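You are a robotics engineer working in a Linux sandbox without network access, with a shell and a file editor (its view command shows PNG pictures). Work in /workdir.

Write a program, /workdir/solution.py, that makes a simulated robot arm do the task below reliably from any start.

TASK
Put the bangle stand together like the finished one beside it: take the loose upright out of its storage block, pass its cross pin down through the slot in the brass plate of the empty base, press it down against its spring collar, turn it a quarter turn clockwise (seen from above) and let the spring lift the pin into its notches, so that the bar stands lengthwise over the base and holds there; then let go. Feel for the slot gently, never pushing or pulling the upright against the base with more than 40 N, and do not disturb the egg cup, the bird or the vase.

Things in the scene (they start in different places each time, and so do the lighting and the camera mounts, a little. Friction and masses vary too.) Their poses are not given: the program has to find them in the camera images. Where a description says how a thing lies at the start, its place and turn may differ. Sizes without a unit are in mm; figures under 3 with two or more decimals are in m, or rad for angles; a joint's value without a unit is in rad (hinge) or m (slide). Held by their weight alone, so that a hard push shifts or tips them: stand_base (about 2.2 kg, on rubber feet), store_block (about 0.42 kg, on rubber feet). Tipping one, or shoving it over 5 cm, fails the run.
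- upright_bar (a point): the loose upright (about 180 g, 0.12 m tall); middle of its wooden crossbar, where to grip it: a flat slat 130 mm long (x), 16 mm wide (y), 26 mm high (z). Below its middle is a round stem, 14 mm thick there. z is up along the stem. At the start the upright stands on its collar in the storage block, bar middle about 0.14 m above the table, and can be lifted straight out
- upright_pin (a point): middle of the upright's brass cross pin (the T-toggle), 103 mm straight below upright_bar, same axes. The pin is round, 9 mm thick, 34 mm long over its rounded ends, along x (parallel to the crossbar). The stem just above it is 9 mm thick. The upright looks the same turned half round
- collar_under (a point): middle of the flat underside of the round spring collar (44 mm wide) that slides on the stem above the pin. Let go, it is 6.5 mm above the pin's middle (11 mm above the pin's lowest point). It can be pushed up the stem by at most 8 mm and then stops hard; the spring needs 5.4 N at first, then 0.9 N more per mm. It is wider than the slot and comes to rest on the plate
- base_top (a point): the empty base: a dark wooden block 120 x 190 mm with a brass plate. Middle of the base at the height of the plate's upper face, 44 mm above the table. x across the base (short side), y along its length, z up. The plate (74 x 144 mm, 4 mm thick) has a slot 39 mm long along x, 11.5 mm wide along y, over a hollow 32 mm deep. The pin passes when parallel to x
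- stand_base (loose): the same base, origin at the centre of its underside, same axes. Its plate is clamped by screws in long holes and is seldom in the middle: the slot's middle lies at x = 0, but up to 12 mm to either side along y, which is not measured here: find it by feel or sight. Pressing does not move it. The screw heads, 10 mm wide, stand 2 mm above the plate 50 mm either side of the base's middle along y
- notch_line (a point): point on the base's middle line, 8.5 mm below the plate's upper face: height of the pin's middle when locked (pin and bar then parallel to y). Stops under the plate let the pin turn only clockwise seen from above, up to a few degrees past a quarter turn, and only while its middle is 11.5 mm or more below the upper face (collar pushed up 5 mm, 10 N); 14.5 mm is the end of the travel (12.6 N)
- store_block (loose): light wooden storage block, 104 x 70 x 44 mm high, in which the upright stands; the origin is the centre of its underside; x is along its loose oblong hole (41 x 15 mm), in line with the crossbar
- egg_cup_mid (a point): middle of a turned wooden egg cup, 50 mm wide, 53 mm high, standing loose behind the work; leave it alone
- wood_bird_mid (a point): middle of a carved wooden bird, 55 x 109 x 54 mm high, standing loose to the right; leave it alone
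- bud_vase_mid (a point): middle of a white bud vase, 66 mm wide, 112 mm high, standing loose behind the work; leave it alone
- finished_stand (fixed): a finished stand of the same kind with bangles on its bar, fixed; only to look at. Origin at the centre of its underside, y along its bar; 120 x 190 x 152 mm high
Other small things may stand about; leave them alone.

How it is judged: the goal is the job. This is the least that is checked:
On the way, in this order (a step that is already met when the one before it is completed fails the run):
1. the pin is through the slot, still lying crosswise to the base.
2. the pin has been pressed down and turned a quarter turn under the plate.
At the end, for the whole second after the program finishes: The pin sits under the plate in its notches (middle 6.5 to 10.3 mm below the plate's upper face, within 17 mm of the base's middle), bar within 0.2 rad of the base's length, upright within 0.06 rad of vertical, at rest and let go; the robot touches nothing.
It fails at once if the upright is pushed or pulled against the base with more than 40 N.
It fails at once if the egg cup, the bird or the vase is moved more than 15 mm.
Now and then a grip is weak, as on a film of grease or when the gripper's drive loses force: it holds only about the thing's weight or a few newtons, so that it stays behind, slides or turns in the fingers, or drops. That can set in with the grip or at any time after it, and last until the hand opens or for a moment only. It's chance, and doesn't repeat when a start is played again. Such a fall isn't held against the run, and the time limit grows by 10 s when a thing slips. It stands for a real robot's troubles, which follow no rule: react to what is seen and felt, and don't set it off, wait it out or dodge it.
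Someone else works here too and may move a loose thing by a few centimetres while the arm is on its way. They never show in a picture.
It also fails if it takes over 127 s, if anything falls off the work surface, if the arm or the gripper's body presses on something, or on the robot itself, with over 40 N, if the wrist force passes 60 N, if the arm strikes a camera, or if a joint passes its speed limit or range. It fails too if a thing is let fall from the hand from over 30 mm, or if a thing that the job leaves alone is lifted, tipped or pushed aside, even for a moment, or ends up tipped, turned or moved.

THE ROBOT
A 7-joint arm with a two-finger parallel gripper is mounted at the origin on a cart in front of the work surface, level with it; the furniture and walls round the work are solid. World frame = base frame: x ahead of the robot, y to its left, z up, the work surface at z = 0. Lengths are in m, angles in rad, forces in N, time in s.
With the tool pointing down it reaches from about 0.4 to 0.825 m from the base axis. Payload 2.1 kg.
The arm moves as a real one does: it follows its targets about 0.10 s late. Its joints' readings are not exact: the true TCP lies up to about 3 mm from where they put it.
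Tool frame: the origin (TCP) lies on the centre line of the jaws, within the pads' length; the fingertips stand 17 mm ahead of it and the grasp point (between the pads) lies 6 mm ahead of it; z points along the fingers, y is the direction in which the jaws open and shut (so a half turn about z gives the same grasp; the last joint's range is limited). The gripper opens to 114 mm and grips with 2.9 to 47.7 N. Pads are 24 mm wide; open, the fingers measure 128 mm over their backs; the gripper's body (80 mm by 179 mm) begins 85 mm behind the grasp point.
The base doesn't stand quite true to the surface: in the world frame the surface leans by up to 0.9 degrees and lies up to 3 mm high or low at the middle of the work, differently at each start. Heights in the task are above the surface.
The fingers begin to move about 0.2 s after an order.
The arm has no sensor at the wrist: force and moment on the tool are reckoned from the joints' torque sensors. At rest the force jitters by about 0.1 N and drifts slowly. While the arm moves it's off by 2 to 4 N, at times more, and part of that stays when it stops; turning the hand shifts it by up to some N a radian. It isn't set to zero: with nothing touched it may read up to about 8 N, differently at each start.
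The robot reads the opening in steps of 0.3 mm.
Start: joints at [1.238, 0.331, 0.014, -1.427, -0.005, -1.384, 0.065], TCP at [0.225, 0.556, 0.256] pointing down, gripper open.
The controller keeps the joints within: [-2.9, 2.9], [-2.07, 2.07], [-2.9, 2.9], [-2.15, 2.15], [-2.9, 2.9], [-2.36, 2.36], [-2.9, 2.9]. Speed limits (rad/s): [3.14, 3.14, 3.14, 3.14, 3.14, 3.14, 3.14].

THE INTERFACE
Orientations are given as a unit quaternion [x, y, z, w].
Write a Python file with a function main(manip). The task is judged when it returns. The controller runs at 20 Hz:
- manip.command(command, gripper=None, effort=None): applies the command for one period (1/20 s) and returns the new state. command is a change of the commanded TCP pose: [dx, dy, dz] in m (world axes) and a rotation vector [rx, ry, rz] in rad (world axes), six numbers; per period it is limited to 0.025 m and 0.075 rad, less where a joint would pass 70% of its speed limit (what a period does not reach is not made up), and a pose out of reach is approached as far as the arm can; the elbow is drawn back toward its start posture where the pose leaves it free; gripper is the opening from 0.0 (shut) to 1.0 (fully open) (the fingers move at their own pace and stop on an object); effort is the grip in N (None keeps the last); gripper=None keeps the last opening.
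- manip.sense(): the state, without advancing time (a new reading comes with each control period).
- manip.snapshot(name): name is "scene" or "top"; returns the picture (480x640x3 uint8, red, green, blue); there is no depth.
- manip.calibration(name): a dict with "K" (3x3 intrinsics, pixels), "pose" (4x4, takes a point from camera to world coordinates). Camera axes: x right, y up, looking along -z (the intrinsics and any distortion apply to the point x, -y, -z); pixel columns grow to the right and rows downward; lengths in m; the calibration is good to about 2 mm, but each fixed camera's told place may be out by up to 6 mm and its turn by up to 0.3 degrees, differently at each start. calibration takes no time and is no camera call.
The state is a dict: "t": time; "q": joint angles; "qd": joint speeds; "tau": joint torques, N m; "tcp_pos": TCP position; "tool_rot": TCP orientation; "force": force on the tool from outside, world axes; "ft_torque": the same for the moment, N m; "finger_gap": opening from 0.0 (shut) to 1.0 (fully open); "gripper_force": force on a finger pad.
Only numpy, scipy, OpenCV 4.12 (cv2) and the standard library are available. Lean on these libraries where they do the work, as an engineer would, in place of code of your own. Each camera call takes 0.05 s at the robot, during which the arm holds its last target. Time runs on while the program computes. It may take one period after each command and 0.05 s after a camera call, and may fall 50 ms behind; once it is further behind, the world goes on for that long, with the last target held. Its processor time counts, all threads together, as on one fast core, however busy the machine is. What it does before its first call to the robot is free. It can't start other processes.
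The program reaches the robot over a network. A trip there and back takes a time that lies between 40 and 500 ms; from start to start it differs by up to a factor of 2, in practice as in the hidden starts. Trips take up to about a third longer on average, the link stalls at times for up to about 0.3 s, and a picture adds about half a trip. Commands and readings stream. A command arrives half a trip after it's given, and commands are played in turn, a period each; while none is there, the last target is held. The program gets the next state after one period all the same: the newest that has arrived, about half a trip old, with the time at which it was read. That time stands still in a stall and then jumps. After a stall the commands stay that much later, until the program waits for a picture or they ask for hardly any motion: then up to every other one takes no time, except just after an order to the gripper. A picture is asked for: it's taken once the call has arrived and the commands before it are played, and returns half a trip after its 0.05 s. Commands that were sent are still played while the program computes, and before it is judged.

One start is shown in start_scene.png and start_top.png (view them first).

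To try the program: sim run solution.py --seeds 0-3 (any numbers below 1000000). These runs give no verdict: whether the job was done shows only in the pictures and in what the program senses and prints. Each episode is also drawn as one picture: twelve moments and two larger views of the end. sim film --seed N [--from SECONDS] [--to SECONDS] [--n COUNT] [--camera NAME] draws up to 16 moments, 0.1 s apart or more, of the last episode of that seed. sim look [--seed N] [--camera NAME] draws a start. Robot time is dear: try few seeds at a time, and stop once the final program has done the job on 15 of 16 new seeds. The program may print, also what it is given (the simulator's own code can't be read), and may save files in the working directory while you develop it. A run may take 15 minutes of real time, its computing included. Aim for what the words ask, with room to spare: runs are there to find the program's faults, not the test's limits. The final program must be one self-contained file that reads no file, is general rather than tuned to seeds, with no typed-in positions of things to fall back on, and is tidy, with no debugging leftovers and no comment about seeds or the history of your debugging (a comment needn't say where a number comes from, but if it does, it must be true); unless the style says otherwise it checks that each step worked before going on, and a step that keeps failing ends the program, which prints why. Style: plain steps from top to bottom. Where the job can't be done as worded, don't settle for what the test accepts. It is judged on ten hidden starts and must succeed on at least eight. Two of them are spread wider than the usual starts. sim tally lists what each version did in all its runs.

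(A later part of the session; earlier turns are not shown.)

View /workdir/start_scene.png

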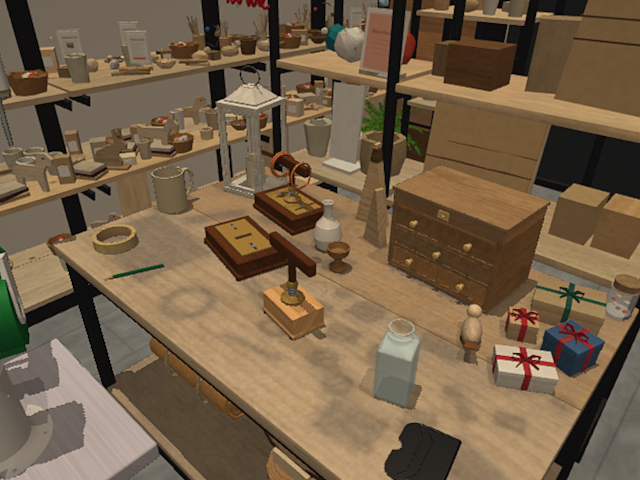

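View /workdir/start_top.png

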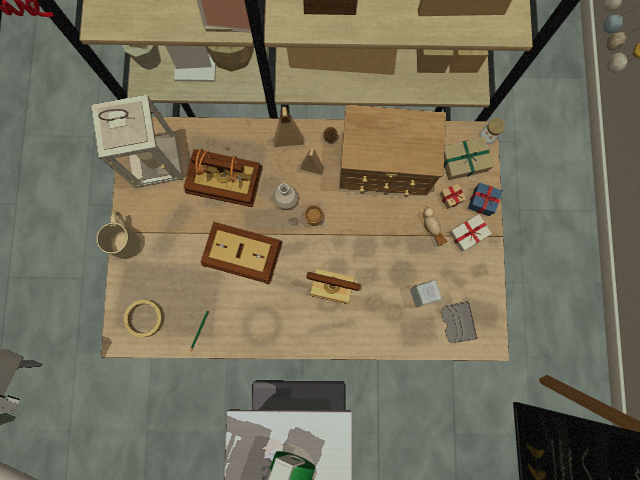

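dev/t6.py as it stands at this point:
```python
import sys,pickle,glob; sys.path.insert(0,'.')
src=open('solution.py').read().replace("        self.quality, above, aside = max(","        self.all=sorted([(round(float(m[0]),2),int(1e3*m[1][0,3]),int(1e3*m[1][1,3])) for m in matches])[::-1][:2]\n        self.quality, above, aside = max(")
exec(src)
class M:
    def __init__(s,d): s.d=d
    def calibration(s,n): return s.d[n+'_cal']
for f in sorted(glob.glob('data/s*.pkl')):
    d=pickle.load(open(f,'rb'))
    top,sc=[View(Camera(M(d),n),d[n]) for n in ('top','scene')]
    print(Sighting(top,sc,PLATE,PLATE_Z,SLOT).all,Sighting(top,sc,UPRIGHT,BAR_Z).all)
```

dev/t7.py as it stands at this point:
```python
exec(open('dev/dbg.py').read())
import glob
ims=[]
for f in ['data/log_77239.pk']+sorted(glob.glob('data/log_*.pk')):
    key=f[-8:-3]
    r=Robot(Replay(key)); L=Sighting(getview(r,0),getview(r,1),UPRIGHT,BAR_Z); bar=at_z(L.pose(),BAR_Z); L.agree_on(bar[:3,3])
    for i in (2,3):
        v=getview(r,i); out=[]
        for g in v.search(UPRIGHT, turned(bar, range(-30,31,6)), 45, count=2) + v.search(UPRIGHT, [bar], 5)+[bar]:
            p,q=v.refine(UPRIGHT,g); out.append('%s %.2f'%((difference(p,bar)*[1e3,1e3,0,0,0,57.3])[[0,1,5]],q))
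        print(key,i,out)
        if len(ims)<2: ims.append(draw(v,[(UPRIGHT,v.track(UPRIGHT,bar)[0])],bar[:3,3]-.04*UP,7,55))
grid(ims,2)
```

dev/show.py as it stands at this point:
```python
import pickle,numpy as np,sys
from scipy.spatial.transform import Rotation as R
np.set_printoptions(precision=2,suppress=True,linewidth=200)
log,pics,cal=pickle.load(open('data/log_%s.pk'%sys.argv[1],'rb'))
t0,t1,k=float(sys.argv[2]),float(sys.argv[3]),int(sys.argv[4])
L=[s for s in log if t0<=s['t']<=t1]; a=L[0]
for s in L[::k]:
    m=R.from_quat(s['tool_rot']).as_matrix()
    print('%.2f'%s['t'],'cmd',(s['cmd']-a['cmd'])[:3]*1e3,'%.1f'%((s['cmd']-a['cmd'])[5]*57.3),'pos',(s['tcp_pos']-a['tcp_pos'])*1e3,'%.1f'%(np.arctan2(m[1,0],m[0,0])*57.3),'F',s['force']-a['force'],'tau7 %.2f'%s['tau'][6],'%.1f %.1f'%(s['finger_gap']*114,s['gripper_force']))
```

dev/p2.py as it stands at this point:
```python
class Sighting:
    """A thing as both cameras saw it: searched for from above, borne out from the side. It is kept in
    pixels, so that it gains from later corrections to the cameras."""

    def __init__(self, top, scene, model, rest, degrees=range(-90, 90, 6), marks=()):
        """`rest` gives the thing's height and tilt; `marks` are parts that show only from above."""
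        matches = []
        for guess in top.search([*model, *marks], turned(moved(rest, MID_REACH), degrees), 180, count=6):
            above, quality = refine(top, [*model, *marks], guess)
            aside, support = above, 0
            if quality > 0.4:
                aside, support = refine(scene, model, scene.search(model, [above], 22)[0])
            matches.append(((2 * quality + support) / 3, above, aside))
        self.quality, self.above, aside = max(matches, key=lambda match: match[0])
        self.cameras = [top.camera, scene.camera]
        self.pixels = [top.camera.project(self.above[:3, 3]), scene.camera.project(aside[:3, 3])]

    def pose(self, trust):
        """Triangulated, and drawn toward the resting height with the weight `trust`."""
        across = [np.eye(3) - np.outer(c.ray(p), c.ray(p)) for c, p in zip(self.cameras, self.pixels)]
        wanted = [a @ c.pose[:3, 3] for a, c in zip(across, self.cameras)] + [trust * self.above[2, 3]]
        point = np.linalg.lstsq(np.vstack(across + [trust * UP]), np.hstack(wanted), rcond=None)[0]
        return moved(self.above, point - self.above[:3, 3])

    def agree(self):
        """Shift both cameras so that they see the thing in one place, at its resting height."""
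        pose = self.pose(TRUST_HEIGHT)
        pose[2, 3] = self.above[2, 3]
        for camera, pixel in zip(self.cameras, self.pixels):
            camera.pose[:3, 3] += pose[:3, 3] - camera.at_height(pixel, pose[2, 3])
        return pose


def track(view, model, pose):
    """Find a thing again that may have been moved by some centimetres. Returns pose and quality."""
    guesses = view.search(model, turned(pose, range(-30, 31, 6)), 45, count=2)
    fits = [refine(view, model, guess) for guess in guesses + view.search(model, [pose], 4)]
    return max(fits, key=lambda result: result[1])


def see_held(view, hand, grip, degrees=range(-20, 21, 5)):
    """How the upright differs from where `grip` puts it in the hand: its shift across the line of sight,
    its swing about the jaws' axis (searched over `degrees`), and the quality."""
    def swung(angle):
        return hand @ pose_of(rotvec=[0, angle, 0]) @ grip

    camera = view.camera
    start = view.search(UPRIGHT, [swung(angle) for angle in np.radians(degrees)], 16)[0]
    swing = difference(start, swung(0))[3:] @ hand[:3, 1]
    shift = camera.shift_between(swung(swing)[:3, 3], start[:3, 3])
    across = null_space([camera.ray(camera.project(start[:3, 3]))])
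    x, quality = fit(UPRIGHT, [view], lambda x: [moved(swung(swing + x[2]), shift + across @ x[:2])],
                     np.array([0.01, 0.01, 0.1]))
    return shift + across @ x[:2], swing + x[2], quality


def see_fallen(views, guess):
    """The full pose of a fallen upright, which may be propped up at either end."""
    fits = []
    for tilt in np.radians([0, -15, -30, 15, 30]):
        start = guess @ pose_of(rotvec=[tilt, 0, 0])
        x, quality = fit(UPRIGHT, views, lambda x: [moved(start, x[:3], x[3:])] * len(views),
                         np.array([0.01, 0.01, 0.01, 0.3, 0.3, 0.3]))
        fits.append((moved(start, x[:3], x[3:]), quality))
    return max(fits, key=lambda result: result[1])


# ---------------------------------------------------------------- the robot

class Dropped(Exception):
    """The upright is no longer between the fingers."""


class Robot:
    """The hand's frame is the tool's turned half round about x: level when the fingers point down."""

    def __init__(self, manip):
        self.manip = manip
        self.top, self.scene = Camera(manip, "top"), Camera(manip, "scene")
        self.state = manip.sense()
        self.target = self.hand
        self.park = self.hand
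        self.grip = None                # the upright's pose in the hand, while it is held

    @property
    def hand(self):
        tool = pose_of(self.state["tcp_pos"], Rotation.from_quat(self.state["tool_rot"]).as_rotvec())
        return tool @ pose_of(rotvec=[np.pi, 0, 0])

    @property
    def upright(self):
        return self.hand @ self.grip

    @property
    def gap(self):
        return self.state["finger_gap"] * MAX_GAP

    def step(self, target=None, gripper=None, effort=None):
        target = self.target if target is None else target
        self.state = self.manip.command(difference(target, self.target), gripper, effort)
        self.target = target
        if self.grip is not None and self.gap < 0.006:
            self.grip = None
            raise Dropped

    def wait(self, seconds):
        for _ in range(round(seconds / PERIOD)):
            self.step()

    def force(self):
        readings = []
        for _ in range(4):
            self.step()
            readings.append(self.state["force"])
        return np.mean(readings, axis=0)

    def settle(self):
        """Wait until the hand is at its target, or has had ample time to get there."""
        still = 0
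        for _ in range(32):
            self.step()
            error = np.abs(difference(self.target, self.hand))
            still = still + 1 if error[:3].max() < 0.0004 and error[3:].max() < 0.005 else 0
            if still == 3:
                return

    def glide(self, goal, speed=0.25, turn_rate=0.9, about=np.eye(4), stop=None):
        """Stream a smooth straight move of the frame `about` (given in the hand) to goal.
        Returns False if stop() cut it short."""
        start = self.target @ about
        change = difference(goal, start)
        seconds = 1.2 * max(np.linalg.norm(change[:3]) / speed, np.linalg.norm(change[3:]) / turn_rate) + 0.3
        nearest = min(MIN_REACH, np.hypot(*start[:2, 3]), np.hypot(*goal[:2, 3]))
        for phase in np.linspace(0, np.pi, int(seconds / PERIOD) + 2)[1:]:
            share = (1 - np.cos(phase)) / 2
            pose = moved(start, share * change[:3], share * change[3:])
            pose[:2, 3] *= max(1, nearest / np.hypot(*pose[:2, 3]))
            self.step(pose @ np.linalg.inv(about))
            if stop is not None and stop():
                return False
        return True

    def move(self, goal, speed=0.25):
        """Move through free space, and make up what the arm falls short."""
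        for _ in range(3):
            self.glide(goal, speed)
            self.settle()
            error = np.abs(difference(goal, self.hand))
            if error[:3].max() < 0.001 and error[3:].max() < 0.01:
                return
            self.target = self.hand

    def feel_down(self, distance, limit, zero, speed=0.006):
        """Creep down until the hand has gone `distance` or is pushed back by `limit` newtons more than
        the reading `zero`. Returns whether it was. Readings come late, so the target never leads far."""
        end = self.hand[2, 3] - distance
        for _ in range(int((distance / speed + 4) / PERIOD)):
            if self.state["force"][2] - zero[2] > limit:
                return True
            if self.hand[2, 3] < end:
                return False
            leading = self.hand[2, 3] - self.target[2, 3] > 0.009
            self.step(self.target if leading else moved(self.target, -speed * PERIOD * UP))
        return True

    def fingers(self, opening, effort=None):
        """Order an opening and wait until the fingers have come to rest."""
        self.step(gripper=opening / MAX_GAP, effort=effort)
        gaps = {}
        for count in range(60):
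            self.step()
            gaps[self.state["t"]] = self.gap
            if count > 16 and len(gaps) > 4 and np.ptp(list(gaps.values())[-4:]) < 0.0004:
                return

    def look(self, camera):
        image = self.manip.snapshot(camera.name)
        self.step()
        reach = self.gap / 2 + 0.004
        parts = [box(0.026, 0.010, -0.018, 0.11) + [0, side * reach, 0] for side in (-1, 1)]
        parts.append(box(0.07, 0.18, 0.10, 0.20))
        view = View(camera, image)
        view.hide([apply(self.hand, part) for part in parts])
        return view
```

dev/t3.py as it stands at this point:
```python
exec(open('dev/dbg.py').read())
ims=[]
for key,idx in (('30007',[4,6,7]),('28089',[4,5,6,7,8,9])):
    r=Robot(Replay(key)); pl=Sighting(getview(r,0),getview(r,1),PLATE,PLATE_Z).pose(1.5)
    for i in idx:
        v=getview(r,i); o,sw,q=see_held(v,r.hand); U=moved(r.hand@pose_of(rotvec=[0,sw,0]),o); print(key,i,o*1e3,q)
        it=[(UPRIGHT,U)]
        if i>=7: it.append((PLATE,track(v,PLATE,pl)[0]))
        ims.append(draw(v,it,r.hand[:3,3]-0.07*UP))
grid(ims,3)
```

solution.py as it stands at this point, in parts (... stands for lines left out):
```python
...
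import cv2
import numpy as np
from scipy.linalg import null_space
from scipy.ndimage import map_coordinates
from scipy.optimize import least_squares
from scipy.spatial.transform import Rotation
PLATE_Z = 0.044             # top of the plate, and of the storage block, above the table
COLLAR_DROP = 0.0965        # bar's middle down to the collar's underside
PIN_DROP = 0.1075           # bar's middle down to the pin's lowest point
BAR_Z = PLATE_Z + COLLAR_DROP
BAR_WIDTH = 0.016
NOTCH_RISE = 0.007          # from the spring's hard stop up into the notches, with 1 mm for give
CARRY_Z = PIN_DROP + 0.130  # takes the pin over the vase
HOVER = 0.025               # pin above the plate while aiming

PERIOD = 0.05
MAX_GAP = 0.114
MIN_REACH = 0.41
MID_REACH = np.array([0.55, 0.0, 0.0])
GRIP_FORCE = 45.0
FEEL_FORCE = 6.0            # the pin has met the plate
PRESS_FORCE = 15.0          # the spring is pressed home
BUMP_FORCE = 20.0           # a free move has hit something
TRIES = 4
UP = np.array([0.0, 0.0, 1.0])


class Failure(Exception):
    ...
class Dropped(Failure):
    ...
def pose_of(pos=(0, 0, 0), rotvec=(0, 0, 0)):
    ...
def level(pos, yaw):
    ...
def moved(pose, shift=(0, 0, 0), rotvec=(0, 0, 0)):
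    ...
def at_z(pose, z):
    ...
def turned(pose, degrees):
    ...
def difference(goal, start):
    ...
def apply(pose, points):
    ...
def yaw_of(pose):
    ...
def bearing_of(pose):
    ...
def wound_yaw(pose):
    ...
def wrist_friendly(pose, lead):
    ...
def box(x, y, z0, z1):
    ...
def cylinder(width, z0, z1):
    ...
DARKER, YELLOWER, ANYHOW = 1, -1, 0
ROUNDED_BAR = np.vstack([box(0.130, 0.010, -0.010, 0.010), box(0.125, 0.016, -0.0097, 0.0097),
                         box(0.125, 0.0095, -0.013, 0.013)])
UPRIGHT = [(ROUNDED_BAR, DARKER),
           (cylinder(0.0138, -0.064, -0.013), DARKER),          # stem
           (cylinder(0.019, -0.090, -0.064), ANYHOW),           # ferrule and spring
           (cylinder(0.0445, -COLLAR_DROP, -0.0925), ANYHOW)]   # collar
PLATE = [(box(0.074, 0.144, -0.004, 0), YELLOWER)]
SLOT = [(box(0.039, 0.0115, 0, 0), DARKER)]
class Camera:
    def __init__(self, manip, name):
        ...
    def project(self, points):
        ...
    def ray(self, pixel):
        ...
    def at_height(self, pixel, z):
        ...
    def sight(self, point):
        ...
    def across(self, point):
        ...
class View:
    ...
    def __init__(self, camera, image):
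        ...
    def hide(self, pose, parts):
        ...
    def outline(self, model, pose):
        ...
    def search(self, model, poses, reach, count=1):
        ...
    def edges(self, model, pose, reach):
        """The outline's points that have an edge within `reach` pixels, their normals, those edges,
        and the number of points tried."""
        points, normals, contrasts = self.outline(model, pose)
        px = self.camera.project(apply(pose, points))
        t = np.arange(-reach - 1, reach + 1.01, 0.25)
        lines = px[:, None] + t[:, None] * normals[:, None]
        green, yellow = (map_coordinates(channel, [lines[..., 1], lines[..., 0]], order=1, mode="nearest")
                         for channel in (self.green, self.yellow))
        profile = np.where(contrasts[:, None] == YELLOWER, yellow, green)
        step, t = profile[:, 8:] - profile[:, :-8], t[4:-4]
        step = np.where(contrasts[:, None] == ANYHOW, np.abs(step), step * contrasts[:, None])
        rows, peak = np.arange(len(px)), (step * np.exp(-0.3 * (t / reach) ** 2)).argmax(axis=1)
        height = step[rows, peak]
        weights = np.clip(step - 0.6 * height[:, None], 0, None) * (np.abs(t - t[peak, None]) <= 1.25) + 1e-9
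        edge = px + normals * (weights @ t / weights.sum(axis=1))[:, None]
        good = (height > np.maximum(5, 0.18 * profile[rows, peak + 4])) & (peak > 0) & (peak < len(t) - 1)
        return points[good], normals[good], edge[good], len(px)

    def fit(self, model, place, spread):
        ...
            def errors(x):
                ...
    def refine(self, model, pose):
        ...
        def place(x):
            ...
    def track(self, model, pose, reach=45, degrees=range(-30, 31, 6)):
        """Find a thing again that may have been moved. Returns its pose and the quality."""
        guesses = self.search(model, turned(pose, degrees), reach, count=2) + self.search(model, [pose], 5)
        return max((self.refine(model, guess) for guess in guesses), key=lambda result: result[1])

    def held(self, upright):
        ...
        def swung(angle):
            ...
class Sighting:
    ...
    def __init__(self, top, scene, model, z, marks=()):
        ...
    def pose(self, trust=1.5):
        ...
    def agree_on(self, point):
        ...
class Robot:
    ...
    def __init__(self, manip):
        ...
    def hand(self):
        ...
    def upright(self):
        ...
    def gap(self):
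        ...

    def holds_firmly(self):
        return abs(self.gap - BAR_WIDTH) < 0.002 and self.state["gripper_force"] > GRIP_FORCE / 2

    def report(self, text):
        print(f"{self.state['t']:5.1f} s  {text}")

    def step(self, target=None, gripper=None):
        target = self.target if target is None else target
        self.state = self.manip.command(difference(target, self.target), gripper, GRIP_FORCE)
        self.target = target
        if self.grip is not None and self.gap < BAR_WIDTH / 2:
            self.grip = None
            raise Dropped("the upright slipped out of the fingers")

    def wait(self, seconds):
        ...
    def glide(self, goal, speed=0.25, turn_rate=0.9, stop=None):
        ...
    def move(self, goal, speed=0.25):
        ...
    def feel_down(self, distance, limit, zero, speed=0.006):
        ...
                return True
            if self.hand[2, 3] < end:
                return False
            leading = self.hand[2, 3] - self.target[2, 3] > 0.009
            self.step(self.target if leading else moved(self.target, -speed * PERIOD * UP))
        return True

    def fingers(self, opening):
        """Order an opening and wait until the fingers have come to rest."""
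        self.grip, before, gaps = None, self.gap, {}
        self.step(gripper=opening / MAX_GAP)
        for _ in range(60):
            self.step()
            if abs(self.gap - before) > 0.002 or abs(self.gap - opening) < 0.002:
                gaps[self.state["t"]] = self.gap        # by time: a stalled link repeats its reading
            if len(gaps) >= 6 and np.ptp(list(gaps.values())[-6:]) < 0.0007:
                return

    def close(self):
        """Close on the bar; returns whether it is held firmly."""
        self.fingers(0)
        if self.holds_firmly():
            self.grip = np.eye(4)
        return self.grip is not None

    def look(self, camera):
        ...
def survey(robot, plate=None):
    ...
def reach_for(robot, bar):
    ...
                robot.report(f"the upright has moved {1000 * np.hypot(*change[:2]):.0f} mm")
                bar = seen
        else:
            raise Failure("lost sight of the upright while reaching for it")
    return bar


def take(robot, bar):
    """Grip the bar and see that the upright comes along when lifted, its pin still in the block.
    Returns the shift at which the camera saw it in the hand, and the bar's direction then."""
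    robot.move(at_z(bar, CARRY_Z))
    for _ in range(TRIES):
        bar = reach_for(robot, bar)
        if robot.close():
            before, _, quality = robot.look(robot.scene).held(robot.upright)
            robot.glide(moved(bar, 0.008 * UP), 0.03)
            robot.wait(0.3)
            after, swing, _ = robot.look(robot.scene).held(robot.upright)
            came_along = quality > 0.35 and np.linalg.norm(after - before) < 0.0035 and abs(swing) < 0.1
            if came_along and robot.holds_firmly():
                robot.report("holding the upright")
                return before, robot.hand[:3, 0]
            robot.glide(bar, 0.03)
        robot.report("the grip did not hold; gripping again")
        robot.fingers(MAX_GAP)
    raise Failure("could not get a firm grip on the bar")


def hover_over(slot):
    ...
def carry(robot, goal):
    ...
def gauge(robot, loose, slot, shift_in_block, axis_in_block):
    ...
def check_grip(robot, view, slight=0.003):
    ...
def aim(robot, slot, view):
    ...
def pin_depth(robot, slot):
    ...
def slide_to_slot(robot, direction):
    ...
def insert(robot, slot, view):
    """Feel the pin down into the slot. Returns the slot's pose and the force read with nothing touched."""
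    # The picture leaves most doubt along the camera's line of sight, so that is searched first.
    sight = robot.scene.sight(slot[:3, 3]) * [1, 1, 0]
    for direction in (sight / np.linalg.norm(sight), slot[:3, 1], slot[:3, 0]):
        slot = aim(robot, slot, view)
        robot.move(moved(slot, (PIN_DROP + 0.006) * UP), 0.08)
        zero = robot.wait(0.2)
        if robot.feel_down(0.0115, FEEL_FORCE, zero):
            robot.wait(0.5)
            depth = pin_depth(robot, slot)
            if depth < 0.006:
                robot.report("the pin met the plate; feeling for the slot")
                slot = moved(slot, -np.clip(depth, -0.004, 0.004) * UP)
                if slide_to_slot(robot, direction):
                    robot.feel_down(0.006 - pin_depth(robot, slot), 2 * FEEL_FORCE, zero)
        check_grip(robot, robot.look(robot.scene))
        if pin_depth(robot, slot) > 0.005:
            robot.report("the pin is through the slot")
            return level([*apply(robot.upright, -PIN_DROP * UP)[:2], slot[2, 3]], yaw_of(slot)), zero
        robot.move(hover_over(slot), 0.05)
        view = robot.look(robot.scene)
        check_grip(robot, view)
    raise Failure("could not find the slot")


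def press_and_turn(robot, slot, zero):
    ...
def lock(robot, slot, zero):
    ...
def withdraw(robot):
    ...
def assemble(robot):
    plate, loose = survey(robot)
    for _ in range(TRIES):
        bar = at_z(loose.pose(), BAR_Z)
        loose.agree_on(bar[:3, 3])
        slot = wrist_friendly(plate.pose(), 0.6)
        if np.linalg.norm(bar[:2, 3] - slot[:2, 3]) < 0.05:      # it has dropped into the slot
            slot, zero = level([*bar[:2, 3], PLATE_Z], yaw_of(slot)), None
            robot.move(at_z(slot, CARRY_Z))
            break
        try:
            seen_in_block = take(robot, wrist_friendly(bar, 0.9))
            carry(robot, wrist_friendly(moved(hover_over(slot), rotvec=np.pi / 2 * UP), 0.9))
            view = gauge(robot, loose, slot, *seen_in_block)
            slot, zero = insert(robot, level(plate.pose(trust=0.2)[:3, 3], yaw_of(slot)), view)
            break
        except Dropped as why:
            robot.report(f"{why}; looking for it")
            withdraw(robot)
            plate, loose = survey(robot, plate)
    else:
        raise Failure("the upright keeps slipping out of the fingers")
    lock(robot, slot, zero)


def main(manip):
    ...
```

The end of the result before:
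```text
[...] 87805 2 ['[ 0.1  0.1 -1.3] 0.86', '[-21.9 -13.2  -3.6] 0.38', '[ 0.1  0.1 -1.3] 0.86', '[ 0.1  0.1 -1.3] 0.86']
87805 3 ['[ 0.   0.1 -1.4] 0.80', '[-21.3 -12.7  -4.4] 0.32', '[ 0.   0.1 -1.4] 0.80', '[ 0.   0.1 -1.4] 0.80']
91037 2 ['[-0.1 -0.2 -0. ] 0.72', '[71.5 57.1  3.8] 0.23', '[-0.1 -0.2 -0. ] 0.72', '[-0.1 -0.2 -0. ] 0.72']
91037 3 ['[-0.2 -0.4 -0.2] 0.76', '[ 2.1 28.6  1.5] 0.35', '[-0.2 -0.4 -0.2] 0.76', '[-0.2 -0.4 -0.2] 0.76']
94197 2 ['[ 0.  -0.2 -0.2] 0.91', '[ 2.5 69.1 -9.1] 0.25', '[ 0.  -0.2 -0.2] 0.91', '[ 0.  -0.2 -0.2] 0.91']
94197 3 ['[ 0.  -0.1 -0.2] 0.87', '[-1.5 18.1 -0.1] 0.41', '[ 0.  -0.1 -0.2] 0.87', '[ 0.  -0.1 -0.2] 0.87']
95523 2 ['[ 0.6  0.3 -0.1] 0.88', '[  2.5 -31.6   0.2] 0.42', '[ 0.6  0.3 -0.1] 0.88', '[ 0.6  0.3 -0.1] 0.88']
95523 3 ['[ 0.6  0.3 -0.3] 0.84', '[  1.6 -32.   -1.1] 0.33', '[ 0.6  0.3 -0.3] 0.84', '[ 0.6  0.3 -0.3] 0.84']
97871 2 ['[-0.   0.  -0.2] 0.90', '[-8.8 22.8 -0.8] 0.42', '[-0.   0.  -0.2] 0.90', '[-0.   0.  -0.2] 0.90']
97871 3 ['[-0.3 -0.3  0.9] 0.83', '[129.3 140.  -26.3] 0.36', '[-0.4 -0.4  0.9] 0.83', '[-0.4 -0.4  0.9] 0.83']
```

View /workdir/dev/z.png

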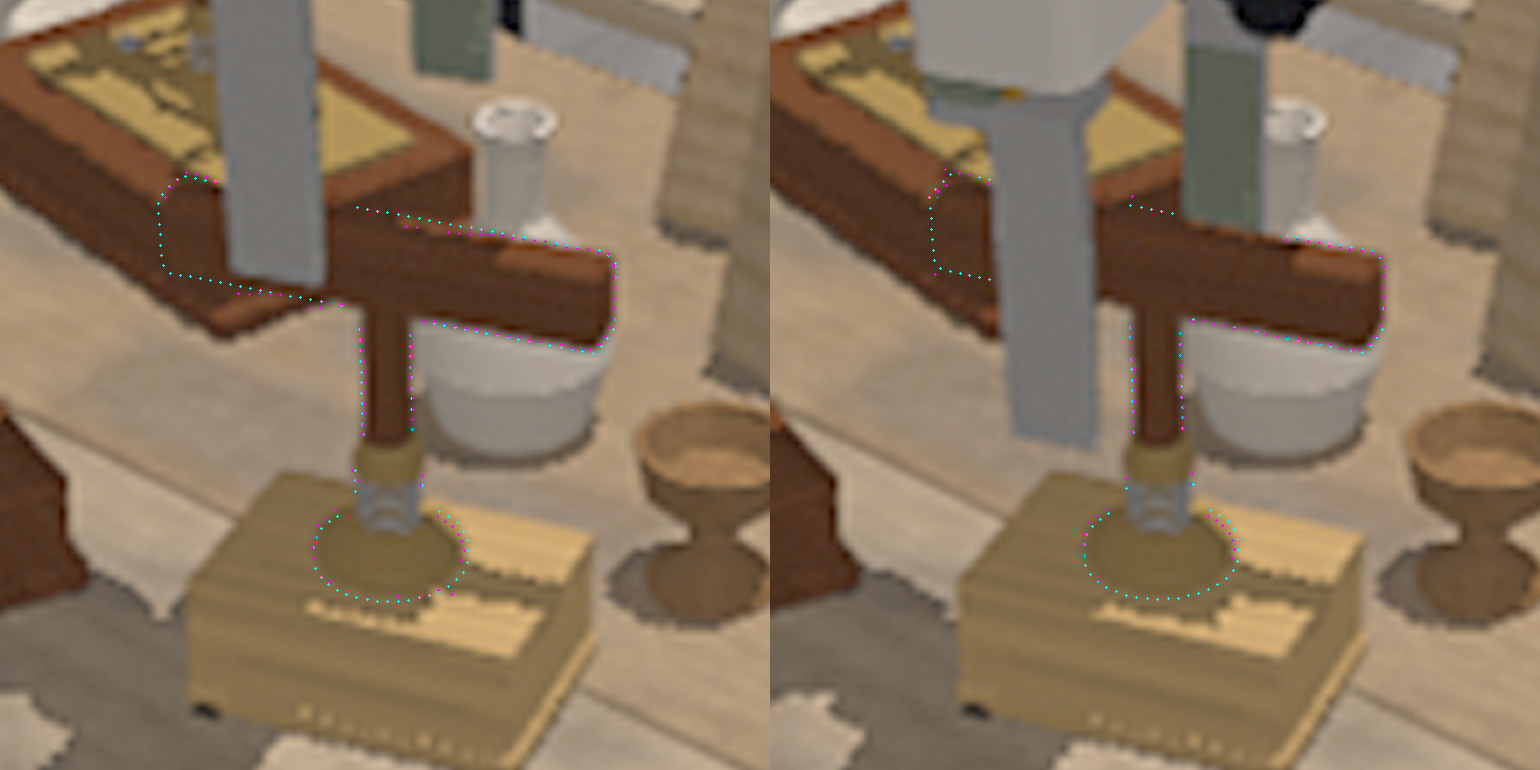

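```bash
cd /workdir; python3 - <<'E'
s=open('solution.py').read()
s=s.replace('''        """Find a thing again that may have been moved. Returns its pose and the quality."""
        guesses = self.search(model, turned(pose, degrees), reach, count=2) + self.search(model, [pose], 5)
        return max((self.refine(model, guess) for guess in guesses), key=lambda result: result[1])
''','''        """Find a thing again that may have been moved; it takes a clearly better fit to believe that it
        has. Returns its pose and the quality."""
        stayed = self.refine(model, pose)
        guesses = self.search(model, turned(pose, degrees), reach, count=2) + self.search(model, [pose], 5)
        best = max((self.refine(model, guess) for guess in guesses), key=lambda result: result[1])
        return best if best[1] > stayed[1] + 0.07 else stayed
''')
s=s.replace("0.18 * profile","0.13 * profile")
s=s.replace('''    def step(self, target=None, gripper=None):''','''    def step(self, target=None, gripper=None, effort=None):''').replace("gripper, GRIP_FORCE)\n        self.target","gripper, effort)\n        self.target")
a=s.index("    def fingers("); b=s.index("    def close(")
s=s[:a]+'''    def fingers(self, opening, effort=GRIP_FORCE):
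        """Order an opening, and wait until the fingers have answered and come to rest."""
        self.grip, gap, squeeze, gaps = None, self.gap, self.state["gripper_force"], {}
        self.step(gripper=opening / MAX_GAP, effort=effort)
        for _ in range(60):
            self.step()
            if (abs(self.gap - gap) > 0.002 or abs(self.gap - opening) < 0.002
                    or self.state["gripper_force"] > squeeze + 10):
                gaps[self.state["t"]] = self.gap        # by time: a stalled link repeats its reading
            if len(gaps) >= 6 and np.ptp(list(gaps.values())[-6:]) < 0.0007:
                return

'''+s[b:]
s=s.replace("GRIP_FORCE = 45.0\n","GRIP_FORCE = 45.0\nPINCH_FORCE = 3.0           # tilts the upright, but cannot shove its block\n")
s=s.replace('''def take(robot, bar):''','''def centre_on(robot, bar):
    """Pinch the bar lightly, see how far the jaws have pulled it aside, and take that back."""
    robot.fingers(0, PINCH_FORCE)
    shift, _, quality = robot.look(robot.scene).held(robot.hand)
    seen_axis = robot.scene.across(bar[:3, 3]) @ bar[:3, 1]
    aside = bar[:3, 1] * np.clip(seen_axis @ shift / (seen_axis @ seen_axis), -0.01, 0.01)
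    if quality > 0.35 and np.linalg.norm(aside) > 0.002:
        robot.scene.eye -= aside
        bar = moved(bar, -aside)
        robot.move(bar, 0.03)
    return bar


def take(robot, bar):''')
s=s.replace("        bar = reach_for(robot, bar)\n        if robot.close","        bar = centre_on(robot, reach_for(robot, bar))\n        if robot.close")
open('solution.py','w').write(s)
E
python3 dev/t6.py | cut -c1-100; python3 dev/t7.py | awk 'NR<=12'
python3 - <<'E'
s=open('/workdir/solution.py').read()
# harness: 7 mm sideways error at the grasp, 7 mm aiming error along the line of sight
s=s.replace("        loose.agree_on(bar[:3, 3])\n","        bar = bar @ pose_of([0, 0.007, 0])\n        loose.agree_on(bar[:3, 3])\n")
s=s.replace("        robot.move(moved(slot, (PIN_DROP + 0.006) * UP), 0.08)","        slot = moved(slot, ERR * sight / np.linalg.norm(sight))\n        robot.move(moved(slot, (PIN_DROP + 0.006) * UP), 0.08)")
s=s.replace("    if quality > 0.35 and np.linalg.norm(aside)","    print('aside', aside @ bar[:3, 1], quality, robot.gap)\n    if quality > 0.35 and np.linalg.norm(aside)")
s=s.replace("            came_along =","            print('G', before @ bar[:3, 1], before, after, quality)\n            came_along =")
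for n,e in (('a',0.007),('b',-0.007)): open('/workdir/dev/err_%s.py'%n,'w').write(s+'\nERR=%f\n'%e+open('/workdir/dev/wrap.py').read())
E
sim run dev/err_a.py --seeds 3,16; sim run dev/err_b.py --seeds 17,18; sim tally | tail -3
```

```text
[(1.0, 461, -260), (0.68, 754, 189)] [(0.92, 563, 254), (0.44, 501, -242)]
[(0.9, 515, 218), (0.62, 764, 182)] [(0.89, 628, -102), (0.43, 547, 181)]
[(1.0, 445, -215), (0.64, 434, -184)] [(0.89, 542, 66), (0.51, 473, -177)]
[(0.92, 528, 199), (0.68, 758, 178)] [(0.91, 546, -221), (0.53, 543, 130)]
[(0.95, 537, 60), (0.76, 753, 182)] [(0.87, 445, -169), (0.55, 569, 43)]
[(0.98, 509, 130), (0.71, 758, 181)] [(0.95, 445, -115), (0.75, 444, -100)]
[(0.93, 487, 151), (0.69, 759, 182)] [(0.89, 559, -102), (0.55, 522, 130)]
[(1.0, 375, -222), (0.7, 379, -204)] [(0.95, 522, 150), (0.48, 422, -199)]
[(1.0, 547, 238), (0.7, 758, 180)] [(0.93, 472, -266), (0.46, 996, 71)]
[(0.96, 426, -224), (0.72, 765, 184)] [(0.92, 449, 74), (0.48, 458, -186)]
[(1.0, 465, 17), (0.64, 489, 92)] [(0.82, 551, -272), (0.56, 502, 8)]
[(1.0, 562, 160), (0.72, 748, 181)] [(0.91, 564, -212), (0.55, 591, 143)]
[(1.0, 545, 127), (0.67, 759, 186)] [(0.91, 587, -76), (0.41, 949, 63)]
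[(1.0, 532, 71), (0.68, 764, 184)] [(0.95, 546, -180), (0.51, 562, 74)]
[(0.92, 552, 163), (0.66, 755, 190)] [(0.87, 477, -39), (0.41, 571, 178)]
[(0.92, 448, 100), (0.63, 757, 186)] [(0.91, 583, -244), (0.44, 466, 34)]
[(1.0, 521, 184), (0.72, 755, 178)] [(0.89, 560, -241), (0.46, 553, 151)]
[(0.93, 552, 183), (0.62, 754, 185)] [(0.93, 491, -295), (0.51, 585, 167)]
[(0.99, 473, -97), (0.66, 760, 188)] [(0.94, 511, 113), (0.55, 505, -102)]
[(1.0, 571, -141), (0.68, 761, 190)] [(0.88, 512, 68), (0.41, 599, -138)]
77239 2 ['[-6.1 -5.4  7.7] 0.51', '[ 20.1  17.9 -31.4] 0.30', '[-0.3 -0.3 -1.3] 0.62', '[-0.2 -0.3 -1.4] 0.62']
77239 3 ['[ 0.4  0.1 -1.8] 0.67', '[-10.2  -9.6  14.5] 0.42', '[ 0.3  0.1 -1.7] 0.66', '[ 0.3  0.1 -1.7] 0.66']
09667 2 ['[-0.  -0.   0.2] 0.93', '[ 11.5 -30.1  -0.2] 0.42', '[-0.  -0.   0.2] 0.93', '[-0.  -0.   0.2] 0.93']
09667 3 ['[-0.1 -0.2  0.5] 0.90', '[ 13.2 -34.2  -0. ] 0.37', '[-0.1 -0.2  0.5] 0.90', '[-0.1 -0.2  0.5] 0.90']
18059 2 ['[ 0.3  0.2 -0.3] 0.80', '[-15.9 -17.7  -0.1] 0.36', '[ 0.3  0.2 -0.3] 0.80', '[ 0.3  0.2 -0.3] 0.80']
18059 3 ['[ 0.3  0.2 -0.3] 0.82', '[103.8 -30.1 -15.9] 0.16', '[ 0.3  0.2 -0.3] 0.82', '[ 0.3  0.2 -0.3] 0.82']
20662 2 ['[-0.   0.  -0.6] 0.85', '[ 50.4 -60.6  -4.3] 0.30', '[-0.   0.  -0.6] 0.85', '[-0.   0.  -0.6] 0.85']
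20662 3 ['[-0.3  0.1 -0.7] 0.80', '[ 50.5 -60.   -3.7] 0.30', '[-0.3  0.1 -0.7] 0.80', '[-0.3  0.1 -0.7] 0.80']
28089 2 ['[-0.5 -0.4 -0.7] 0.78', '[ 7.1 26.1 -0.4] 0.43', '[-0.5 -0.4 -0.7] 0.78', '[-0.5 -0.4 -0.7] 0.78']
28089 3 ['[-0.4 -0.2 -0.7] 0.76', '[ 3.7 14.4 -0.5] 0.50', '[-0.4 -0.2 -0.7] 0.76', '[-0.4 -0.2 -0.7] 0.76']
30007 2 ['[ 0.2  0.  -1.3] 0.73', '[-9.2 16.8 -1.2] 0.48', '[ 0.2  0.  -1.3] 0.73', '[ 0.2  0.  -1.3] 0.73']
30007 3 ['[ 0.5 -0.2 -1.3] 0.65', '[-4.2  7.8 -1.2] 0.51', '[ 0.5 -0.2 -1.3] 0.65', '[ 0.5 -0.2 -1.3] 0.65']
seed 3: ran (48.65 s, 1.93 s of it while the program computed)
  peaks (forces smoothed over 0.04 s; joint_speed as a share of its limit): {'wrist_N': 20.55, 'joint_speed': 0.33}; upsets: ['stand_base was moved 25 mm at 4.6 s']
  printed:
    log 28089
    aside 0.006717660329426912 0.4793388429752066 0.018090998766954376
    G 0.001918905658745901 [-0.00160506  0.00137811 -0.00081157] [-0.0020852   0.00184888 -0.00101225] 0.7049180327868853
     18.6 s  holding the upright
     27.1 s  the base has moved 25 mm
     32.5 s  the pin is through the slot
     43.9 s  pressed and turned; the spring lifted the pin 5.7 mm
     47.1 s  done: locked and let go, the bar 0.9 degrees off the base's length
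seed 16: ran (49.76 s, 1.41 s of it while the program computed)
  peaks (forces smoothed over 0.04 s; joint_speed as a share of its limit): {'wrist_N': 18.39, 'joint_speed': 0.32}; upsets: ['stand_base was moved 20 mm at 4.3 s']
  printed:
    log 97545
    aside -0.00317885234207809 0.7421875 0.016368046503434916
    G -0.00031788979567179355 [ 0.00032286 -0.00014927  0.00028753] [ 0.00026458 -0.00019203  0.00017604] 0.7819548872180451
     18.2 s  holding the upright
     26.8 s  the base has moved 19 mm
     30.7 s  the pin met the plate; feeling for the slot
     33.3 s  the pin is through the slot
     44.6 s  pressed and turned; the spring lifted the pin 6.3 mm
     48.1 s  done: locked and let go, the bar 0.5 degrees off the base's length
seed 3 drawn, picture: /workdir/pics/film_50_3.png
seed 16 drawn, picture: /workdir/pics/film_50_16.png
2 run
seed 17: ran (64.63 s, 1.89 s of it while the program computed)
  peaks (forces smoothed over 0.04 s; joint_speed as a share of its limit): {'wrist_N': 11.56, 'joint_speed': 0.32}
  printed:
    log 50556
    aside 0.010000000000000002 0.2619047619047619 0.018665316188127532
    G 0.010241513770655566 [-0.00757557  0.00781426 -0.00286388] [-0.00736768  0.00772835 -0.00274698] 0.546875
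     17.4 s  holding the upright
     29.7 s  the pin met the plate; feeling for the slot
     42.1 s  the pin met the plate; feeling for the slot
     54.6 s  the pin met the plate; feeling for the slot
     63.1 s  stopped: could not find the slot
seed 18: ran (48.85 s, 2.21 s of it while the program computed)
  peaks (forces smoothed over 0.04 s; joint_speed as a share of its limit): {'wrist_N': 19.74, 'joint_speed': 0.33}; upsets: ['stand_base was moved 35 mm at 19.9 s']
  printed:
    log 58125
    aside -0.009375755482956296 0.6 0.017516681345781222
    G -0.0006957228014743789 [0.00067115 0.00018767 0.00112677] [0.00051869 0.00017793 0.00094119] 0.7870370370370371
     17.0 s  holding the upright
     24.5 s  the base has moved 36 mm
     29.4 s  the pin met the plate; feeling for the slot
     33.7 s  the pin is through the slot
     44.3 s  pressed and turned; the spring lifted the pin 5.4 mm
     47.3 s  done: locked and let go, the bar 0.9 degrees off the base's length
seed 17 drawn, picture: /workdir/pics/film_52_17.png
seed 18 drawn, picture: /workdir/pics/film_52_18.png
2 run
version 10, dev/err_a.py: 2 runs, on seeds 3,16; peak wrist force 21 N, highest fall 0 mm, largest shift of a thing to be left alone 5 mm
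version 11, dev/err_b.py: 2 runs, on seeds 17-18; peak wrist force 20 N, highest fall 0 mm, largest shift of a thing to be left alone 9 mm
The program as it stands hasn't run.
```

```bash
cd /workdir; python3 dev/show.py 50556 28.5 36 5; echo; python3 dev/show.py 58125 28.5 34 5
cat > dev/t8.py <<'E'
exec(open('dev/dbg.py').read())
BLOCK=[(box(0.104,0.07,-0.036,0),ANYHOW)]
ims=[]
for key in sys.argv[1:]:
    r=Robot(Replay(key)); v0,v1=getview(r,0),getview(r,1); L=Sighting(v0,v1,UPRIGHT,BAR_Z); P=Sighting(v0,v1,PLATE,PLATE_Z,SLOT)
    b=level(r.scene.at_height(L.pixels[1],BAR_Z),L.yaw); b0,q=v1.refine(BLOCK,at_z(b,PLATE_Z)); n=len(r.manip.pics)
    p=level(r.scene.at_height(P.pixels[1],PLATE_Z),P.yaw)
    for i in range(2,n):
        v=getview(r,i); b1,q=v.refine(BLOCK,b0); v.hide(r.hand,[c for c,_ in UPRIGHT]); p1,qp=v.track(PLATE,p)
        print(key,i,'%.1f'%r.state['t'],'block',difference(b1,b0)[[0,1,5]]*[1e3,1e3,57.3],'%.2f'%q,'plate',difference(p1,p)[[0,1,5]]*[1e3,1e3,57.3],'%.2f'%qp, 'hand-plate',apply(np.linalg.inv(p1),r.hand[:3,3])*1e3)
E
python3 dev/t8.py 28089 97545 50556
```

```text
28.51 cmd [0. 0. 0.] 0.0 pos [0. 0. 0.] -21.6 F [0. 0. 0.] tau7 0.87 16.1 44.5
28.76 cmd [ 0.   0.  -1.5] 0.0 pos [ 0.03  0.01 -1.23] -21.6 F [0.85 1.03 0.02] tau7 0.89 16.1 44.5
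29.01 cmd [ 0.  0. -3.] 0.0 pos [ 0.12  0.   -1.83] -21.6 F [0.82 0.46 2.75] tau7 0.83 16.1 44.5
29.26 cmd [ 0.   0.  -3.9] 0.0 pos [ 0.14 -0.25 -2.06] -21.6 F [1.24 0.4  8.36] tau7 0.97 16.1 44.5
29.51 cmd [ 0.   0.  -3.9] 0.0 pos [ 0.37 -0.21 -2.17] -21.6 F [ 0.2   0.12 13.04] tau7 1.02 16.1 44.5
29.76 cmd [ 0.    0.   -3.63] 0.0 pos [ 0.36 -0.21 -2.17] -21.6 F [ 0.22 -0.1  12.92] tau7 1.11 16.1 44.5
30.01 cmd [ 0.   0.  -1.9] 0.0 pos [ 0.36 -0.21 -2.17] -21.6 F [ 0.17 -0.37 12.64] tau7 1.15 16.1 44.5
30.26 cmd [ 0.07  0.1  -1.63] 0.0 pos [ 0.28 -0.22 -2.08] -21.6 F [ 0.47 -0.17  9.39] tau7 1.06 16.1 44.5
30.51 cmd [ 0.49  0.69 -1.63] 0.0 pos [ 0.19 -0.22 -2.04] -21.6 F [1.28 0.05 8.08] tau7 1.08 16.1 44.5
30.76 cmd [ 1.21  1.71 -1.63] 0.0 pos [ 0.22 -0.14 -2.06] -21.6 F [ 0.98 -0.27  8.56] tau7 1.04 16.1 44.5
31.00 cmd [ 2.12  2.99 -1.63] 0.0 pos [ 0.21 -0.01 -2.07] -21.7 F [ 1.89 -0.91  8.2 ] tau7 1.23 16.1 44.5
31.26 cmd [ 3.07  4.32 -1.63] 0.0 pos [ 0.21  0.19 -2.03] -21.7 F [ 1.58 -1.4   6.43] tau7 1.14 16.1 44.6
31.51 cmd [ 3.88  5.47 -1.63] 0.0 pos [ 0.96  0.29 -2.05] -21.8 F [-0.28 -1.1   7.75] tau7 1.02 16.1 44.6
31.76 cmd [ 4.44  6.25 -1.63] 0.0 pos [ 2.02  1.35 -2.03] -21.8 F [-0.81 -2.99  6.4 ] tau7 1.09 16.1 44.6
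32.01 cmd [ 4.63  6.52 -1.63] 0.0 pos [ 2.78  2.13 -2.02] -21.8 F [-1.24 -3.28  6.15] tau7 1.16 16.1 44.6
32.26 cmd [ 4.52  6.37 -1.63] 0.0 pos [ 3.18  2.54 -2.01] -21.7 F [-1.   -3.17  6.15] tau7 1.09 16.1 44.6
32.51 cmd [ 4.19  5.91 -1.63] 0.0 pos [ 3.22  2.55 -2.02] -21.7 F [-0.99 -3.51  6.57] tau7 1.15 16.1 44.6
32.76 cmd [ 3.67  5.16 -1.63] 0.0 pos [ 3.26  2.51 -2.04] -21.8 F [-1.03 -3.39  6.68] tau7 1.18 16.1 44.6
33.01 cmd [ 2.96  4.17 -1.63] 0.0 pos [ 3.32  2.41 -2.05] -21.8 F [-0.99 -3.87  7.45] tau7 1.21 16.1 44.6
33.26 cmd [ 2.11  2.97 -1.63] 0.0 pos [ 3.34  2.39 -2.05] -21.8 F [-0.67 -3.49  7.7 ] tau7 1.19 16.1 44.6
33.51 cmd [ 1.15  1.62 -1.63] 0.0 pos [ 3.01  2.27 -2.03] -21.7 F [-0.07 -3.8   7.73] tau7 1.09 16.1 44.6
33.75 cmd [ 0.13  0.18 -1.63] 0.0 pos [ 2.61  2.1  -2.  ] -21.7 F [ 0.33 -2.9   7.1 ] tau7 1.07 16.1 44.5
34.01 cmd [-0.91 -1.29 -1.63] 0.0 pos [ 2.4   1.71 -1.99] -21.7 F [ 0.9  -1.95  6.99] tau7 1.17 16.1 44.5
34.26 cmd [-1.93 -2.72 -1.63] 0.0 pos [ 2.11  1.22 -2.01] -21.6 F [ 0.7  -1.44  7.52] tau7 1.15 16.1 44.5
34.51 cmd [-2.87 -4.04 -1.63] 0.0 pos [ 1.6   0.47 -1.99] -21.6 F [1.47 0.2  6.6 ] tau7 0.97 16.1 44.5
34.76 cmd [-3.69 -5.2  -1.63] 0.0 pos [ 0.8  -0.81 -2.  ] -21.6 F [2.1  1.07 5.58] tau7 0.93 16.1 44.5
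35.01 cmd [-4.37 -6.15 -1.63] 0.0 pos [-0.03 -1.95 -2.01] -21.6 F [1.95 0.44 5.84] tau7 0.92 16.1 44.5
35.26 cmd [-4.86 -6.84 -1.63] 0.0 pos [-0.78 -2.9  -2.03] -21.5 F [2.27 0.37 6.12] tau7 1.01 16.1 44.5
35.51 cmd [-5.14 -7.24 -1.63] 0.0 pos [-1.36 -3.64 -2.04] -21.5 F [2.24 0.03 6.72] tau7 1.07 16.1 44.5

28.52 cmd [0. 0. 0.] 0.0 pos [0. 0. 0.] -21.6 F [0. 0. 0.] tau7 -0.42 15.8 45.0
28.77 cmd [ 0.   0.  -1.5] 0.0 pos [ 0.01 -0.03 -0.73] -21.6 F [-0.51 -0.41  4.19] tau7 -0.38 15.8 45.0
29.02 cmd [ 0.   0.  -2.1] 0.0 pos [ 0.1  -0.08 -0.93] -21.5 F [-1.48 -0.14  9.67] tau7 -0.38 15.8 44.9
29.27 cmd [ 0.   0.  -2.1] 0.0 pos [ 0.25 -0.14 -1.02] -21.5 F [-2.03  0.28 13.14] tau7 -0.42 15.8 44.9
29.52 cmd [ 0.    0.   -1.64] 0.0 pos [ 0.33 -0.15 -1.04] -21.5 F [-2.02  0.26 14.38] tau7 -0.42 15.8 44.9
29.77 cmd [ 0.    0.   -0.33] 0.0 pos [ 0.41 -0.17 -1.06] -21.5 F [-2.42  0.19 15.18] tau7 -0.48 15.8 44.9
30.02 cmd [ 0.15  0.16 -0.27] 0.0 pos [ 0.32 -0.13 -1.06] -21.5 F [-0.96  0.1  14.87] tau7 -0.57 15.8 44.9
30.27 cmd [ 0.73  0.76 -0.27] 0.0 pos [ 0.32 -0.1  -1.05] -21.5 F [-1.06 -0.16 14.56] tau7 -0.49 15.8 44.9
30.52 cmd [ 1.66  1.72 -0.27] 0.0 pos [ 0.39  0.03 -1.06] -21.5 F [-0.92 -0.43 14.21] tau7 -0.53 15.8 44.9
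30.77 cmd [ 2.77  2.88 -0.27] 0.0 pos [ 0.47  0.23 -1.06] -21.5 F [-1.21 -0.37 14.39] tau7 -0.56 15.8 44.9
31.02 cmd [ 3.89  4.04 -0.27] 0.0 pos [ 0.63  0.48 -1.  ] -21.5 F [-2.05 -1.38 12.2 ] tau7 -0.38 15.8 44.9
31.27 cmd [ 4.82  5.   -0.27] 0.0 pos [ 0.91  0.7  -0.98] -21.5 F [-2.67 -2.35 12.91] tau7 -0.25 15.8 44.9
31.52 cmd [ 5.4   5.61 -0.27] 0.0 pos [ 3.75  3.51 -2.89] -21.6 F [-1.36 -0.19 -1.55] tau7 -0.17 15.8 45.0
31.77 cmd [ 4.47  4.38 -0.27] 0.0 pos [ 3.69  4.55 -4.35] -21.6 F [-1.22 -0.32  0.46] tau7 -0.41 15.8 45.0
32.02 cmd [ 3.82  3.52 -0.57] 0.0 pos [ 3.99  5.05 -4.05] -21.6 F [-2.16 -0.    0.43] tau7 -0.19 15.8 45.0
32.27 cmd [ 3.82  3.52 -2.07] 0.0 pos [ 3.93  4.93 -4.05] -21.5 F [-1.68  0.84  0.7 ] tau7 -0.42 15.8 45.0
32.52 cmd [ 3.82  3.52 -3.57] 0.0 pos [ 4.54  3.96 -3.75] -21.5 F [-2.39  1.04 -0.36] tau7 -0.30 15.8 45.0
32.77 cmd [ 3.82  3.52 -5.07] 0.0 pos [ 5.08  3.26 -4.2 ] -21.6 F [-0.95  3.02  0.14] tau7 -0.64 15.8 45.0
33.02 cmd [ 3.82  3.52 -6.57] 0.0 pos [ 4.31  3.62 -5.74] -21.5 F [-1.59  1.56  1.2 ] tau7 -0.24 15.8 45.0
33.27 cmd [ 3.82  3.52 -8.07] 0.0 pos [ 4.1   3.69 -7.33] -21.5 F [-1.33  1.39  1.07] tau7 -0.29 15.8 45.0
33.92 cmd [ 3.82  3.52 -9.07] 0.0 pos [  3.87   3.69 -10.34] -21.6 F [0.15 0.55 1.02] tau7 -0.44 15.8 45.0
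28089 2 11.0 block [ 3.1 -1.1 -0.3] 0.45 plate [-13.1  20.9  -0. ] 0.76 hand-plate [ 181.8 -400.4  145.2]
28089 3 12.8 block [ 3.1 -1.1 -0.2] 0.45 plate [-13.1  20.9  -0. ] 0.76 hand-plate [ 181.9 -400.4   95.8]
28089 4 14.9 block [ 3.3  0.8 -3.1] 0.46 plate [-13.1  20.8  -0. ] 0.76 hand-plate [ 182.1 -400.3   96.6]
28089 5 17.1 block [ 2.1 -1.2 -0.8] 0.48 plate [-13.   20.9  -0. ] 0.76 hand-plate [ 189.1 -399.7   96.4]
28089 6 18.6 block [ 0.2  3.6 -1.6] 0.55 plate [-13.   20.9  -0. ] 0.76 hand-plate [ 188.2 -399.8  104.4]
28089 7 23.7 block [-0.3  2.5 -6.3] 0.47 plate [-13.5  20.3  -0.1] 0.83 hand-plate [ 14.7 -13.9 131.3]
28089 8 27.0 block [-0.2  2.6 -6.4] 0.48 plate [-13.4  20.3  -0.1] 0.80 hand-plate [ 16.3 -12.2 132.5]
28089 9 32.5 block [-0.2  2.4 -6.5] 0.46 plate [-13.6  19.7  -0.2] 0.83 hand-plate [  0.9  12.1 102.1]
28089 10 47.0 block [-0.   2.4 -6.6] 0.49 plate [-13.2  20.9   0. ] 0.82 hand-plate [  5.1  10.6 157.1]
97545 2 10.5 block [ 2.2  1.6 -4. ] 0.46 plate [19.5 -3.9 -0. ] 1.00 hand-plate [ -69.6 -422.5  145.1]
97545 3 12.3 block [ 2.6  1.6 -4.1] 0.47 plate [19.5 -3.9 -0. ] 1.00 hand-plate [ -69.7 -422.5   95.8]
97545 4 14.4 block [ 3.   1.7 -4.1] 0.48 plate [19.5 -3.9 -0.1] 1.00 hand-plate [ -69.6 -422.7   96.7]
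97545 5 16.7 block [ 2.9  2.  -4.4] 0.46 plate [19.4 -3.9 -0.1] 1.00 hand-plate [ -72.3 -421.9   96.3]
97545 6 18.2 block [ 2.8  1.9 -4.3] 0.39 plate [19.5 -3.9 -0.1] 1.00 hand-plate [ -72.5 -421.9  104.4]
97545 7 23.4 block [-0.2 -0.2 -0.1] 0.48 plate [18.8 -4.6  0.6] 1.00 hand-plate [-19.9   2.2 131.6]
97545 8 26.8 block [-0.2 -0.2 -0. ] 0.48 plate [18.8 -4.4  0.4] 1.00 hand-plate [-17.8   2.3 132.7]
97545 9 33.2 block [-0.1 -0.1  0.1] 0.46 plate [18.9 -4.2  0.2] 0.99 hand-plate [-3.1  0.2 93.6]
97545 10 48.1 block [-0.2 -0.2 -0.1] 0.48 plate [19.  -4.5  0.5] 0.96 hand-plate [  0.9   0.6 147.9]
50556 2 10.9 block [5.3 2.9 4. ] 0.41 plate [ 0.  -0.   0.3] 0.78 hand-plate [ 107.2 -477.4  145.3]
50556 3 12.7 block [-0.8 -0.7 -0.3] 0.30 plate [ 0.  -0.   0.3] 0.80 hand-plate [ 106.9 -477.4   95.6]
50556 4 14.8 block [4.2 2.1 1.1] 0.41 plate [ 0.  -0.   0.3] 0.78 hand-plate [ 107.4 -477.5   96.6]
50556 5 15.9 block [-5.4  0.2  3.6] 0.45 plate [-0.  -0.1  0.3] 0.78 hand-plate [ 106.3 -477.4   96. ]
50556 6 17.3 block [-6.1 -1.1  6.7] 0.37 plate [-0.  -0.   0.3] 0.78 hand-plate [ 107.  -477.4  104.5]
50556 7 22.8 block [-7.4  2.5  0.7] 0.28 plate [-0.3 -0.2  0.4] 0.89 hand-plate [-12.6  -8.8 132.2]
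50556 8 26.1 block [-7.4  2.9  0.2] 0.32 plate [-0.3 -0.3  0.3] 0.90 hand-plate [-11.1  -7.2 133.2]
50556 9 36.1 block [-7.4  2.6  0.5] 0.28 plate [-0.4 -0.4  0.3] 0.85 hand-plate [ -2.7 -22.  111.3]
50556 10 38.1 block [-7.6  3.1 -0.2] 0.31 plate [-0.4 -0.3  0.5] 0.85 hand-plate [ -2.5 -17.2 136.1]
50556 11 48.7 block [-7.3  3.   0.2] 0.32 plate [-0.4 -0.3  0.3] 0.84 hand-plate [ -1.7 -21.9 111.1]
50556 12 50.8 block [-7.4  2.6  0.5] 0.28 plate [-0.4 -0.3  0.5] 0.85 hand-plate [ -2.9 -18.1 136.1]
50556 13 61.1 block [-7.5  2.3  0.7] 0.28 plate [-0.3 -0.3  0.2] 0.82 hand-plate [ -4.7 -19.8 111.2]
50556 14 63.0 block [-7.2  3.1  0.1] 0.33 plate [-0.5 -0.3  0.5] 0.85 hand-plate [ -2.8 -18.1 136.1]
```

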